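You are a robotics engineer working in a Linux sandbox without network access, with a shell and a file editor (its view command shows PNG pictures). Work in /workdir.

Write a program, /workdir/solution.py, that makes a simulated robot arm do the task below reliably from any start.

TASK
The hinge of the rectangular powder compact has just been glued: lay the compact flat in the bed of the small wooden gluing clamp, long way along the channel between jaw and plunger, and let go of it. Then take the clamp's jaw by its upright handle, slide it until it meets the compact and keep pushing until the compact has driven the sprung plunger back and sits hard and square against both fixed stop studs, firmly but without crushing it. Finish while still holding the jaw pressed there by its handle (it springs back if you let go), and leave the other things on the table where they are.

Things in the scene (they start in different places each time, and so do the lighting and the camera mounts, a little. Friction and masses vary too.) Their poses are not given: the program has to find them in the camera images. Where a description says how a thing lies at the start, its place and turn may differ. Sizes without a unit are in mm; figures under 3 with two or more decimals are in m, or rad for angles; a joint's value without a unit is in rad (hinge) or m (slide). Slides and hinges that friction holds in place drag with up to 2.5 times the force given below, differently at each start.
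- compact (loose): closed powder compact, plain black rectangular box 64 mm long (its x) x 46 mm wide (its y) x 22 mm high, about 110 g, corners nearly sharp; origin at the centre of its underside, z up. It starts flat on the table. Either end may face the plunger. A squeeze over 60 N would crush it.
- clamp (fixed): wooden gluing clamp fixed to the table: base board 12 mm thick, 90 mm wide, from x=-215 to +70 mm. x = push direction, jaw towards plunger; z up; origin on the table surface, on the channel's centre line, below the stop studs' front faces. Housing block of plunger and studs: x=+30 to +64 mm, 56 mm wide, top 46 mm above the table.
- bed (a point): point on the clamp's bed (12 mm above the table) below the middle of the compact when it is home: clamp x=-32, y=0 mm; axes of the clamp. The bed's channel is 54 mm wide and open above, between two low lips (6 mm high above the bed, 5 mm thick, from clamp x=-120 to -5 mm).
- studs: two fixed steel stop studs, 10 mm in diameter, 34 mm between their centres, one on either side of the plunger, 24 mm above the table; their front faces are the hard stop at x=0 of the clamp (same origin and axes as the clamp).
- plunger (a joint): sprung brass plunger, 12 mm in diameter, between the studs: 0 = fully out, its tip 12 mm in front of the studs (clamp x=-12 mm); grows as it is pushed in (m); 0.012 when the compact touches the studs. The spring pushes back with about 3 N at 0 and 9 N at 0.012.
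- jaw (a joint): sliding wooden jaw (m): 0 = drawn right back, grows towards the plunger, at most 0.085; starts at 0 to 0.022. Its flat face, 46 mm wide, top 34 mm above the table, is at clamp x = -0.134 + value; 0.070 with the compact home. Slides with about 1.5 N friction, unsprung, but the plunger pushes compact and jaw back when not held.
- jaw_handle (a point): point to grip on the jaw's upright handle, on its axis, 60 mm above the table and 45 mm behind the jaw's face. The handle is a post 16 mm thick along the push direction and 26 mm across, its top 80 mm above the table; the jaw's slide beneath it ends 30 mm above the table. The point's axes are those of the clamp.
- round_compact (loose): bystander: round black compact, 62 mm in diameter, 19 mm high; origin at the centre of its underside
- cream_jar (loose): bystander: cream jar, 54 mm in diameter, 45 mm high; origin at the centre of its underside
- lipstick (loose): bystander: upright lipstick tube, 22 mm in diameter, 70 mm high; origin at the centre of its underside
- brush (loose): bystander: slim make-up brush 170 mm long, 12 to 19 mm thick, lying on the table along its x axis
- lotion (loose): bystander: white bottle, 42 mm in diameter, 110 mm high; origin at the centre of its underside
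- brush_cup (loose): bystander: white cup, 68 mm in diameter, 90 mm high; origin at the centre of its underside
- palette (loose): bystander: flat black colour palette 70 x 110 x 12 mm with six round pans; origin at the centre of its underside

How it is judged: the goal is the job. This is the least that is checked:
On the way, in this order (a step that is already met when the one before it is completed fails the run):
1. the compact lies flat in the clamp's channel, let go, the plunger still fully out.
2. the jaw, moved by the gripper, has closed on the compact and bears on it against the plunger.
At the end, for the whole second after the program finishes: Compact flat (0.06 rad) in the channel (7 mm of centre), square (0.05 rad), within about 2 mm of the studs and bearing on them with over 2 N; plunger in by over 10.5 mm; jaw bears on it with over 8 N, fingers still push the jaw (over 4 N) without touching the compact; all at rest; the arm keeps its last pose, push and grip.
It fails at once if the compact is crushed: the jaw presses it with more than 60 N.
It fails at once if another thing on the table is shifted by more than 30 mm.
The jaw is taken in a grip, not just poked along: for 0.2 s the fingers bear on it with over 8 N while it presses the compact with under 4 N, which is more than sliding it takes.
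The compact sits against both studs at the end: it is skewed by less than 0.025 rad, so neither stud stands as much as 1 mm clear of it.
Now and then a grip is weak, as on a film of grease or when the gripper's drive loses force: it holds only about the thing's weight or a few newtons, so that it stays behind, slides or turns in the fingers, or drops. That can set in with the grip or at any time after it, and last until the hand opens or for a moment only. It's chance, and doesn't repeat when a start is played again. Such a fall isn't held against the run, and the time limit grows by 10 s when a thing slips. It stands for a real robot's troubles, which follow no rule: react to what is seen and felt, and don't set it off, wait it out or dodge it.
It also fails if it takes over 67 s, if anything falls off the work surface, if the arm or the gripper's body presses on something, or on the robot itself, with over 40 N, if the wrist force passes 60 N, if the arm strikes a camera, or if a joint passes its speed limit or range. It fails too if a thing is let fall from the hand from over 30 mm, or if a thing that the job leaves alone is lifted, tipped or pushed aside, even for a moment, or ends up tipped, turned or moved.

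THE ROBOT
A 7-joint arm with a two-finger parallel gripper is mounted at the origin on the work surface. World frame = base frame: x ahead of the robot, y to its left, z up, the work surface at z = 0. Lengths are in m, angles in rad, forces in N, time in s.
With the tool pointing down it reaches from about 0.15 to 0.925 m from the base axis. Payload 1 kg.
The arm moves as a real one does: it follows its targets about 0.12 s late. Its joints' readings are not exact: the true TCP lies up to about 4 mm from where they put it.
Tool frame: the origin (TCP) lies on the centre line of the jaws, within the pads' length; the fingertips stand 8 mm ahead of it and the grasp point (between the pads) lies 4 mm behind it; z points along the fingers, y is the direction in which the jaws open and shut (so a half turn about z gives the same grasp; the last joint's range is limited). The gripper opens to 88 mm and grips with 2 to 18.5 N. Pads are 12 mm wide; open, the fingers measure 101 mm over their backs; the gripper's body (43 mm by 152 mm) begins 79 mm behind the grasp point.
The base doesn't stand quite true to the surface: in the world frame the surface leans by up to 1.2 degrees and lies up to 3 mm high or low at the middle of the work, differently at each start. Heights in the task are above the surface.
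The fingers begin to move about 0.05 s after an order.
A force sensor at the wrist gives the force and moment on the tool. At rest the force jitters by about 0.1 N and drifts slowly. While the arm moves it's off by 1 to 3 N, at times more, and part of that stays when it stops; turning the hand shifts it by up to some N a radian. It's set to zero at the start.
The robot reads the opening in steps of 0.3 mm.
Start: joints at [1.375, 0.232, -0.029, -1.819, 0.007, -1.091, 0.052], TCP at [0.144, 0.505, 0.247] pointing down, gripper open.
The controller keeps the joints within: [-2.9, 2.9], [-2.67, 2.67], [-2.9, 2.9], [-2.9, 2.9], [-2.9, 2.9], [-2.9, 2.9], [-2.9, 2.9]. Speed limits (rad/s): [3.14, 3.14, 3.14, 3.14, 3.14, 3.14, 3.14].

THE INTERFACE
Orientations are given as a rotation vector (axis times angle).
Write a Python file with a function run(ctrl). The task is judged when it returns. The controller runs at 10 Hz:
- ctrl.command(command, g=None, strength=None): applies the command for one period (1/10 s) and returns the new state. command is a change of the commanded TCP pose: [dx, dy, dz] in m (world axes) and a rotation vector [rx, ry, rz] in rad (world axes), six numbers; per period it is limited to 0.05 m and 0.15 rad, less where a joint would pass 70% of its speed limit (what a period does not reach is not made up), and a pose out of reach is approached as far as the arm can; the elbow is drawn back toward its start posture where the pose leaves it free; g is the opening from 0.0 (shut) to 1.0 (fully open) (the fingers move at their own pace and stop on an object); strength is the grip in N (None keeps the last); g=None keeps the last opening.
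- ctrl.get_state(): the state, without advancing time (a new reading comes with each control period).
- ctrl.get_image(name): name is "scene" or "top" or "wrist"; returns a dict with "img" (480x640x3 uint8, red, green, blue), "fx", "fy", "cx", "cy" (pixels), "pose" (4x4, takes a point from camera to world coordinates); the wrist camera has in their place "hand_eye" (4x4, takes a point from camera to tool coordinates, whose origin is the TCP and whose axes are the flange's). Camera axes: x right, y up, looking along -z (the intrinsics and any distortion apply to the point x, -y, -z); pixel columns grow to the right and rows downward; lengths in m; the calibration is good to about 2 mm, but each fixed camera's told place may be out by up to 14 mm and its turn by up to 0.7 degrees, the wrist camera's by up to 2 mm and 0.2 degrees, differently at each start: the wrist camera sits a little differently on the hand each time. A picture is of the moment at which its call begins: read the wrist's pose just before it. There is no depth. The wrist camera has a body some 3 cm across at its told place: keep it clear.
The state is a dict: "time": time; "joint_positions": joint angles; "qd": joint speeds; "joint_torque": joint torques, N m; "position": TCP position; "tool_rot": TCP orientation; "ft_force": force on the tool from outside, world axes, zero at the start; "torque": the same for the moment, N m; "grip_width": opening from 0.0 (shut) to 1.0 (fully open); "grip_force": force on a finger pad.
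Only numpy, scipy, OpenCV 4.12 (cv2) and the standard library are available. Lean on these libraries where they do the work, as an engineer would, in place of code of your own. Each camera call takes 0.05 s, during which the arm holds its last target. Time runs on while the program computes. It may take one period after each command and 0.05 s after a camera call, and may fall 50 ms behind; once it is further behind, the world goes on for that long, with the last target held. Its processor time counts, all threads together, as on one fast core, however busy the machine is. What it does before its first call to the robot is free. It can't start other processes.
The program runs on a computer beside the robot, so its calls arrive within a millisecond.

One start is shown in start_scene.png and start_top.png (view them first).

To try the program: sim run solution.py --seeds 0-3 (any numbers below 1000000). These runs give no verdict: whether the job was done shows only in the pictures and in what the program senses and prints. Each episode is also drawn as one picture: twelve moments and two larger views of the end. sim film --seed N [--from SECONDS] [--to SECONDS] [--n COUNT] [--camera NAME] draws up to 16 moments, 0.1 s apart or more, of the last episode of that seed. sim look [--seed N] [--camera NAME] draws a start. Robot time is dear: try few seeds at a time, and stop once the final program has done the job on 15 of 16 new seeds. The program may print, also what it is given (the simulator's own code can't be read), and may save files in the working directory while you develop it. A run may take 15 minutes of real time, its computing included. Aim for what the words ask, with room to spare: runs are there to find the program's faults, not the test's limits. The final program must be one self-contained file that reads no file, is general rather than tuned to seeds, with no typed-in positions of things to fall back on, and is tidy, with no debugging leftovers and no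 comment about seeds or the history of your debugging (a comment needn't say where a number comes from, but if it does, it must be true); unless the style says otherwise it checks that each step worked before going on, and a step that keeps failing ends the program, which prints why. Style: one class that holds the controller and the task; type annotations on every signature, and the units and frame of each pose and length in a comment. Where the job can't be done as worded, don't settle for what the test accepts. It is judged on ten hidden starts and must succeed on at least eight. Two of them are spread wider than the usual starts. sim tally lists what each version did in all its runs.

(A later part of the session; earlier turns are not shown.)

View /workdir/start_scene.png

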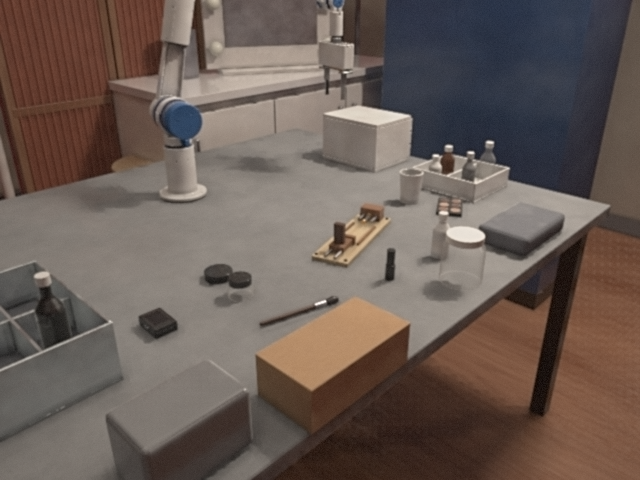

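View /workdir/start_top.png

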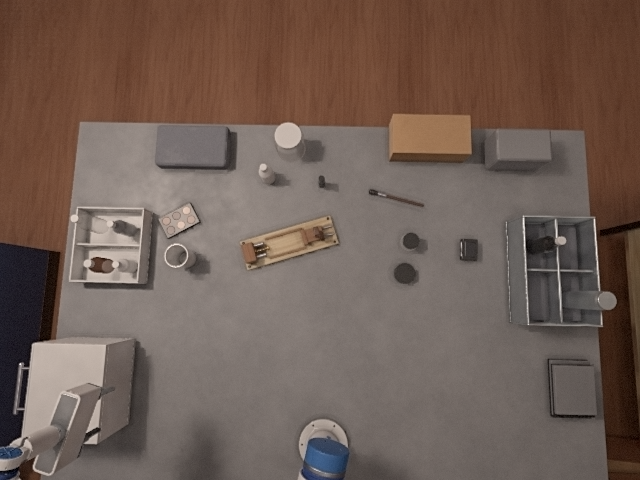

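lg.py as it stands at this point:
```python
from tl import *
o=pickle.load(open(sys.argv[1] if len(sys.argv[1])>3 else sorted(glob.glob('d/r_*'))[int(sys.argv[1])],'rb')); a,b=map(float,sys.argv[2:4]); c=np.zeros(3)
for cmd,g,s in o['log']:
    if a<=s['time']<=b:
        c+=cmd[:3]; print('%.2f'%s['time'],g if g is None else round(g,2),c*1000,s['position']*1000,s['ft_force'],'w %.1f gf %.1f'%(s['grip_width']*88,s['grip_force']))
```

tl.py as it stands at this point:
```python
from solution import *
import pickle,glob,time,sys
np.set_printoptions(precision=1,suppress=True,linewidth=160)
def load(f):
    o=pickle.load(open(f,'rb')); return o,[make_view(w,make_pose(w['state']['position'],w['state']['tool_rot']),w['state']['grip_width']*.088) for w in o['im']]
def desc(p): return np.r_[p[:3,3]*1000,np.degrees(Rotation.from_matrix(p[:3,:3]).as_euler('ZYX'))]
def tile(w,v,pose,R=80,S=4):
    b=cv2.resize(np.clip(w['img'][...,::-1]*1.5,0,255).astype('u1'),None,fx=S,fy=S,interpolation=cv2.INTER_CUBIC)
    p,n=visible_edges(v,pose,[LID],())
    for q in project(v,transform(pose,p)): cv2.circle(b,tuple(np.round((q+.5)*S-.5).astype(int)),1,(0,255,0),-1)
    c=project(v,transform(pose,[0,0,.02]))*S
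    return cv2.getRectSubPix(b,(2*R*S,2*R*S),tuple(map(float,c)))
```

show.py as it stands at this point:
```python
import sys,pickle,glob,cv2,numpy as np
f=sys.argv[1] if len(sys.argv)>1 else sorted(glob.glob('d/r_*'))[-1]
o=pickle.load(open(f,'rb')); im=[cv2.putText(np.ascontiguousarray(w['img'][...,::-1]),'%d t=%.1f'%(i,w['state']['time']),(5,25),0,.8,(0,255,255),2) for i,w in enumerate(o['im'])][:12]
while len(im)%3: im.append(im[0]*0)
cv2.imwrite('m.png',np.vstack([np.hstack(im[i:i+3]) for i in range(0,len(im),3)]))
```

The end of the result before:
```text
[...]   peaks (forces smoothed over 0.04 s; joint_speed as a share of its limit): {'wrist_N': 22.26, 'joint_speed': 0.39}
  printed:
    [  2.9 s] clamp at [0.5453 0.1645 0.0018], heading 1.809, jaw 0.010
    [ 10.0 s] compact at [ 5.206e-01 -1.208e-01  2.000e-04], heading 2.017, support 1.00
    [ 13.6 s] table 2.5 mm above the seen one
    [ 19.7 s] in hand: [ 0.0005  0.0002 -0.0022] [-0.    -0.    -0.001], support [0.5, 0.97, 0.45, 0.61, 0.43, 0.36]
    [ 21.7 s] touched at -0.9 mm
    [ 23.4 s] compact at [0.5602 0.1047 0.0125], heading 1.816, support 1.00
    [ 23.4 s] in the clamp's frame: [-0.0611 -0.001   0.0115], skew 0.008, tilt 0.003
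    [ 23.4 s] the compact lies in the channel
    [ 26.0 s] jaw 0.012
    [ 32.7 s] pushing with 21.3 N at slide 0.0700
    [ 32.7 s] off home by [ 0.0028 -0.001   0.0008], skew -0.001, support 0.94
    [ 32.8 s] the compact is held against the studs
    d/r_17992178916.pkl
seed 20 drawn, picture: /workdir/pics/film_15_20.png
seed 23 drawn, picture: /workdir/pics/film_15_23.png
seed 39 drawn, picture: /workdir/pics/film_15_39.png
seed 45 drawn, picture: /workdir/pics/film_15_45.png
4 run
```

View /workdir/pics/film_15_20.png

```bash
cd /workdir; python3 lg.py d/r_17992178933.pkl 12.6 15.2;  python3 lg.py d/r_17992178933.pkl 30 33; python3 - <<'E'
from tl import *
for f in ('d/r_17992178933.pkl','d/r_17992178903.pkl'):
  o=pickle.load(open(f,'rb'))
  for cmd,g,s in o['log'][-50::7]: print(round(s['time'],1),np.degrees(Rotation.from_rotvec(s['tool_rot']).as_euler('ZYX')),s['torque'],np.round(s['qd'],3)*1000)
E
python3 show.py d/r_17992178933.pkl
```

View /workdir/m.png

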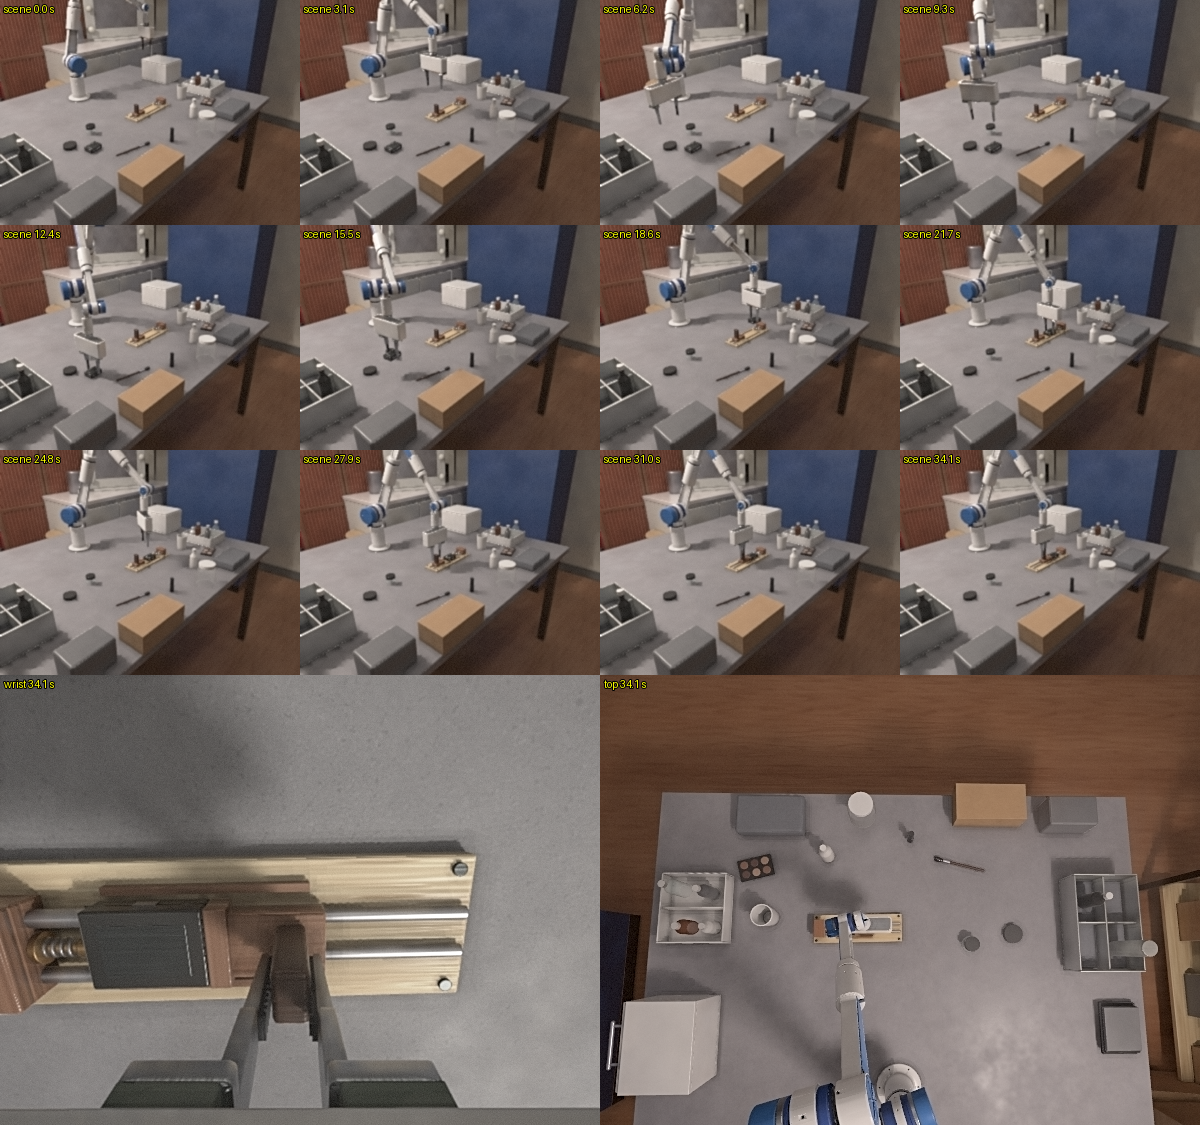

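```text
12.63 None [ 0.  0. -1.] [ 565.1 -312.1   19.7] [ 0.7 -1.7 -0.1] w 57.9 gf 0.0
12.73 None [ 0.  0. -1.] [ 565.  -312.1   18. ] [ 0.7 -2.  -0.2] w 57.9 gf 0.0
12.83 None [ 0.  0. -1.] [ 565.1 -312.2   17.6] [ 0.8 -1.9  0. ] w 57.9 gf 0.0
12.93 None [ 0.  0. -1.] [ 565.  -312.2   17.2] [ 0.8 -1.9  0.2] w 57.9 gf 0.0
13.03 None [ 0.   0.  -2.5] [ 565.  -312.1   16.8] [ 0.6 -1.5  0.1] w 57.9 gf 0.0
13.13 None [ 0.  0. -4.] [ 565.2 -312.2   16.3] [ 0.4 -1.5 -0.2] w 57.9 gf 0.0
13.23 None [ 0.   0.  -5.5] [ 565.4 -312.3   15.7] [ 0.7 -1.7  0.2] w 57.9 gf 0.0
13.33 None [ 0.  0. -7.] [ 565.4 -312.3   14.2] [ 0.6 -1.8  0.1] w 57.9 gf 0.0
13.43 None [ 0.   0.  -8.5] [ 565.4 -312.3   13.4] [-1.6 -0.1  8. ] w 57.9 gf 3.9
13.53 None [ 0.   0.  -5.4] [ 565.5 -312.4   13.4] [-3.6  1.6 12.3] w 57.9 gf 6.2
13.63 None [ 0.  0. -3.] [ 565.4 -312.3   13.6] [-0.5 -0.8  3.1] w 57.9 gf 1.5
13.73 None [0.  0.  1.3] [ 564.9 -312.    14.4] [ 0.8 -2.  -0.3] w 57.9 gf 0.0
13.83 None [0.  0.  3.6] [ 564.6 -311.9   17.7] [ 1.  -1.4 -0.3] w 57.9 gf 0.0
13.93 None [0.  0.  3.6] [ 564.6 -312.    20.8] [ 0.6 -1.4 -0.1] w 57.9 gf 0.0
14.03 0.0 [0.  0.  3.6] [ 564.8 -312.1   21.8] [ 0.7 -1.8 -0.3] w 53.9 gf 0.0
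14.13 None [0.  0.  3.6] [ 564.9 -312.1   22. ] [ 0.7 -1.6 -0.9] w 45.6 gf 18.5
14.23 None [0.  0.  3.6] [ 565.1 -312.1   22.1] [ 0.7 -1.7 -1.2] w 45.6 gf 18.5
14.33 None [0.  0.  3.6] [ 565.3 -312.2   22.3] [ 0.9 -1.6 -1.1] w 45.6 gf 18.5
14.43 None [0.  0.  3.6] [ 565.3 -312.2   22.4] [ 0.7 -1.6 -1. ] w 45.6 gf 18.5
14.53 None [0.  0.  8.4] [ 565.1 -312.1   23. ] [ 0.6 -1.4 -1.5] w 45.6 gf 18.5
14.63 None [ 0.   0.  20.7] [ 564.2 -311.7   27.1] [ 0.7 -1.8 -1.3] w 45.6 gf 18.5
14.73 None [ 0.   0.  37.6] [ 563.4 -311.3   37.7] [ 1.7 -1.8 -0.9] w 45.6 gf 18.5
14.83 None [ 0.   0.  55.9] [ 564.4 -311.8   54.2] [ 0.3 -1.2  0. ] w 45.6 gf 18.5
14.93 None [ 0.   0.  72.7] [ 565.1 -312.2   72.6] [ 0.4 -1.7 -1.7] w 45.6 gf 18.5
15.03 None [ 0.   0.  85.1] [ 565.4 -312.4   89.4] [ 0.6 -1.4 -0.8] w 45.6 gf 18.5
15.13 None [ 0.   0.  89.8] [ 565.7 -312.5  101.9] [ 0.3 -2.3 -0.4] w 45.6 gf 18.5
30.04 None [-0.   3.  -0.1] [488.2  62.3  53.3] [ 0.6 -3.5  0.8] w 16.0 gf 18.5
30.14 None [-0.1  6.  -0.1] [488.1  65.3  53.3] [ 0.1 -3.5  2.2] w 16.0 gf 18.5
30.24 None [-0.1  9.  -0.1] [488.1  68.2  53.2] [-1.  -3.5  4.2] w 16.0 gf 18.5
30.34 None [-0.2 12.   0.1] [488.   71.2  53.2] [-1.4 -3.4  4.7] w 16.0 gf 18.5
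30.44 None [-0.3 15.   0.3] [488.   74.   53.1] [-1.5 -3.7  4.6] w 16.0 gf 18.5
30.54 None [-0.5 18.   0.5] [487.9  77.1  53.1] [-1.4 -3.8  3.5] w 16.0 gf 18.5
30.64 None [-0.6 21.   0.6] [487.8  80.2  53.1] [-1.  -3.3  2.6] w 16.0 gf 18.5
30.74 None [-0.7 24.   0.6] [487.7  83.3  53.1] [-1.2 -3.9  1.3] w 16.0 gf 18.5
30.84 None [-0.8 27.   0.6] [487.7  86.3  53. ] [-0.1 -4.   0.2] w 16.0 gf 18.5
30.94 None [-0.9 30.   0.5] [487.6  87.5  53. ] [ 0.3 -7.5 -0.4] w 16.0 gf 18.5
31.04 None [-0.9 33.   0.4] [487.6  89.2  53. ] [ 0.4 -8.4  0. ] w 16.0 gf 18.5
31.14 None [-0.9 36.   0.4] [487.5  90.9  53. ] [ 0.5 -9.1 -0.1] w 16.0 gf 18.6
31.24 None [-1.  38.9  0.3] [487.5  92.8  52.9] [  0.5 -10.1   0.4] w 16.0 gf 18.6
31.34 None [-1.  41.6  0.3] [487.4  94.8  52.9] [  0.9 -11.2   0.5] w 16.0 gf 18.6
31.44 None [-1.  44.   0.2] [487.4  96.6  52.9] [  0.6 -12.4   1. ] w 16.0 gf 18.6
31.54 None [-1.  46.3  0.2] [487.4  98.2  52.9] [  0.5 -12.7   1.5] w 16.0 gf 18.7
31.64 None [-1.1 48.4  0.2] [487.4  98.5  52.8] [  1.1 -17.4   1.6] w 16.0 gf 18.7
31.74 None [-1.1 49.6  0.1] [487.4  98.6  52.8] [  1.5 -19.7   1.5] w 16.0 gf 18.7
31.84 None [-1.1 50.4  0.1] [487.4  98.6  52.8] [  1.5 -20.8   2.3] w 16.0 gf 18.7
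31.94 None [-1.1 50.9  0.2] [487.4  98.6  52.8] [  1.4 -21.1   2.1] w 16.0 gf 18.7
32.04 None [-1.1 51.4  0.2] [487.4  98.6  52.8] [  1.2 -21.4   1.4] w 16.0 gf 18.7
32.14 None [-1.1 51.8  0.2] [487.4  98.6  52.8] [  1.5 -21.3   1.5] w 16.0 gf 18.7
32.24 None [-1.1 52.2  0.2] [487.4  98.6  52.8] [  1.6 -21.6   1.5] w 16.0 gf 18.7
32.34 None [-1.1 52.6  0.2] [487.4  98.6  52.8] [  1.6 -21.7   1.2] w 16.0 gf 18.7
32.44 None [-1.1 53.   0.2] [487.4  98.6  52.8] [  1.5 -21.5   1.3] w 16.0 gf 18.7
32.54 None [-1.1 53.4  0.1] [487.4  98.6  52.8] [  1.6 -21.7   1. ] w 16.0 gf 18.7
32.64 None [-1.1 53.7  0.1] [487.4  98.6  52.8] [  1.6 -21.7   1.1] w 16.0 gf 18.7
32.79 None [-1.1 53.7  0.1] [487.4  98.6  52.8] [  1.6 -22.3   1.2] w 16.0 gf 18.7
27.8 [  0.6  -0.5 179. ] [ 0. -0.  0.] [-44.  79.  53. -33.  -8. 115.  10.]
28.5 [  0.6  -0.4 178.9] [ 0. -0.  0.] [-22. -11.  27.  -6. -21.   1.  19.]
29.2 [  0.5  -0.5 178.9] [-0.3 -0.3  0.1] [  2.  -3.  19.  -2. -12.  -1.  43.]
29.9 [  0.6  -0.5 179. ] [-0.4  0.   0. ] [ 45.   1.  20.   3. -13.  -1.  71.]
30.6 [  0.6  -0.4 179. ] [-0.4  0.4  0. ] [ 48.   4.  18.   7. -12.  -5.  71.]
31.3 [  0.3  -0.4 178.6] [-1.5  0.2  0.2] [ 38.   6.   4.   9. -14.  -7.  61.]
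32.0 [ -0.3  -0.3 178.2] [-3.3 -0.   0.1] [ 2.  1.  0.  0. -6. -2. 14.]
32.8 [ -0.5  -0.3 178.1] [-3.4 -0.1  0.1] [ 0.  0.  1.  0. -5. -1.  5.]
26.9 [-18.4  -0.3 179.4] [ 0. -0.  0.] [-27.   1.  32.  -4. -23.  10.  21.]
27.6 [-18.4  -0.3 179.4] [-0.1 -0.1  0.1] [-22.  -6.  26.  -4. -19.   0.  17.]
28.2 [-18.5  -0.4 179.4] [-0.5 -0.3  0.1] [ 44.   7.  28.  17. -15. -12.  74.]
28.9 [-18.4  -0.3 179.4] [-0.3  0.6  0. ] [ 38.   7.  16.  14. -17. -10.  68.]
29.6 [-18.7  -0.2 179.2] [-1.   0.7  0.1] [ 34.   8.   7.  16. -16. -14.  63.]
30.4 [-19.2  -0.1 178.7] [-2.7  1.1  0.1] [  7.   3.  -1.   5. -15. -12.  32.]
31.1 [-19.6  -0.  178.4] [-3.1  1.2  0.1] [-1.  2.  2.  0. -8. -1. 12.]
31.8 [-19.6  -0.  178.3] [-3.5  1.3  0.1] [-4. -1.  4. -1. -1. -2.  1.]
```

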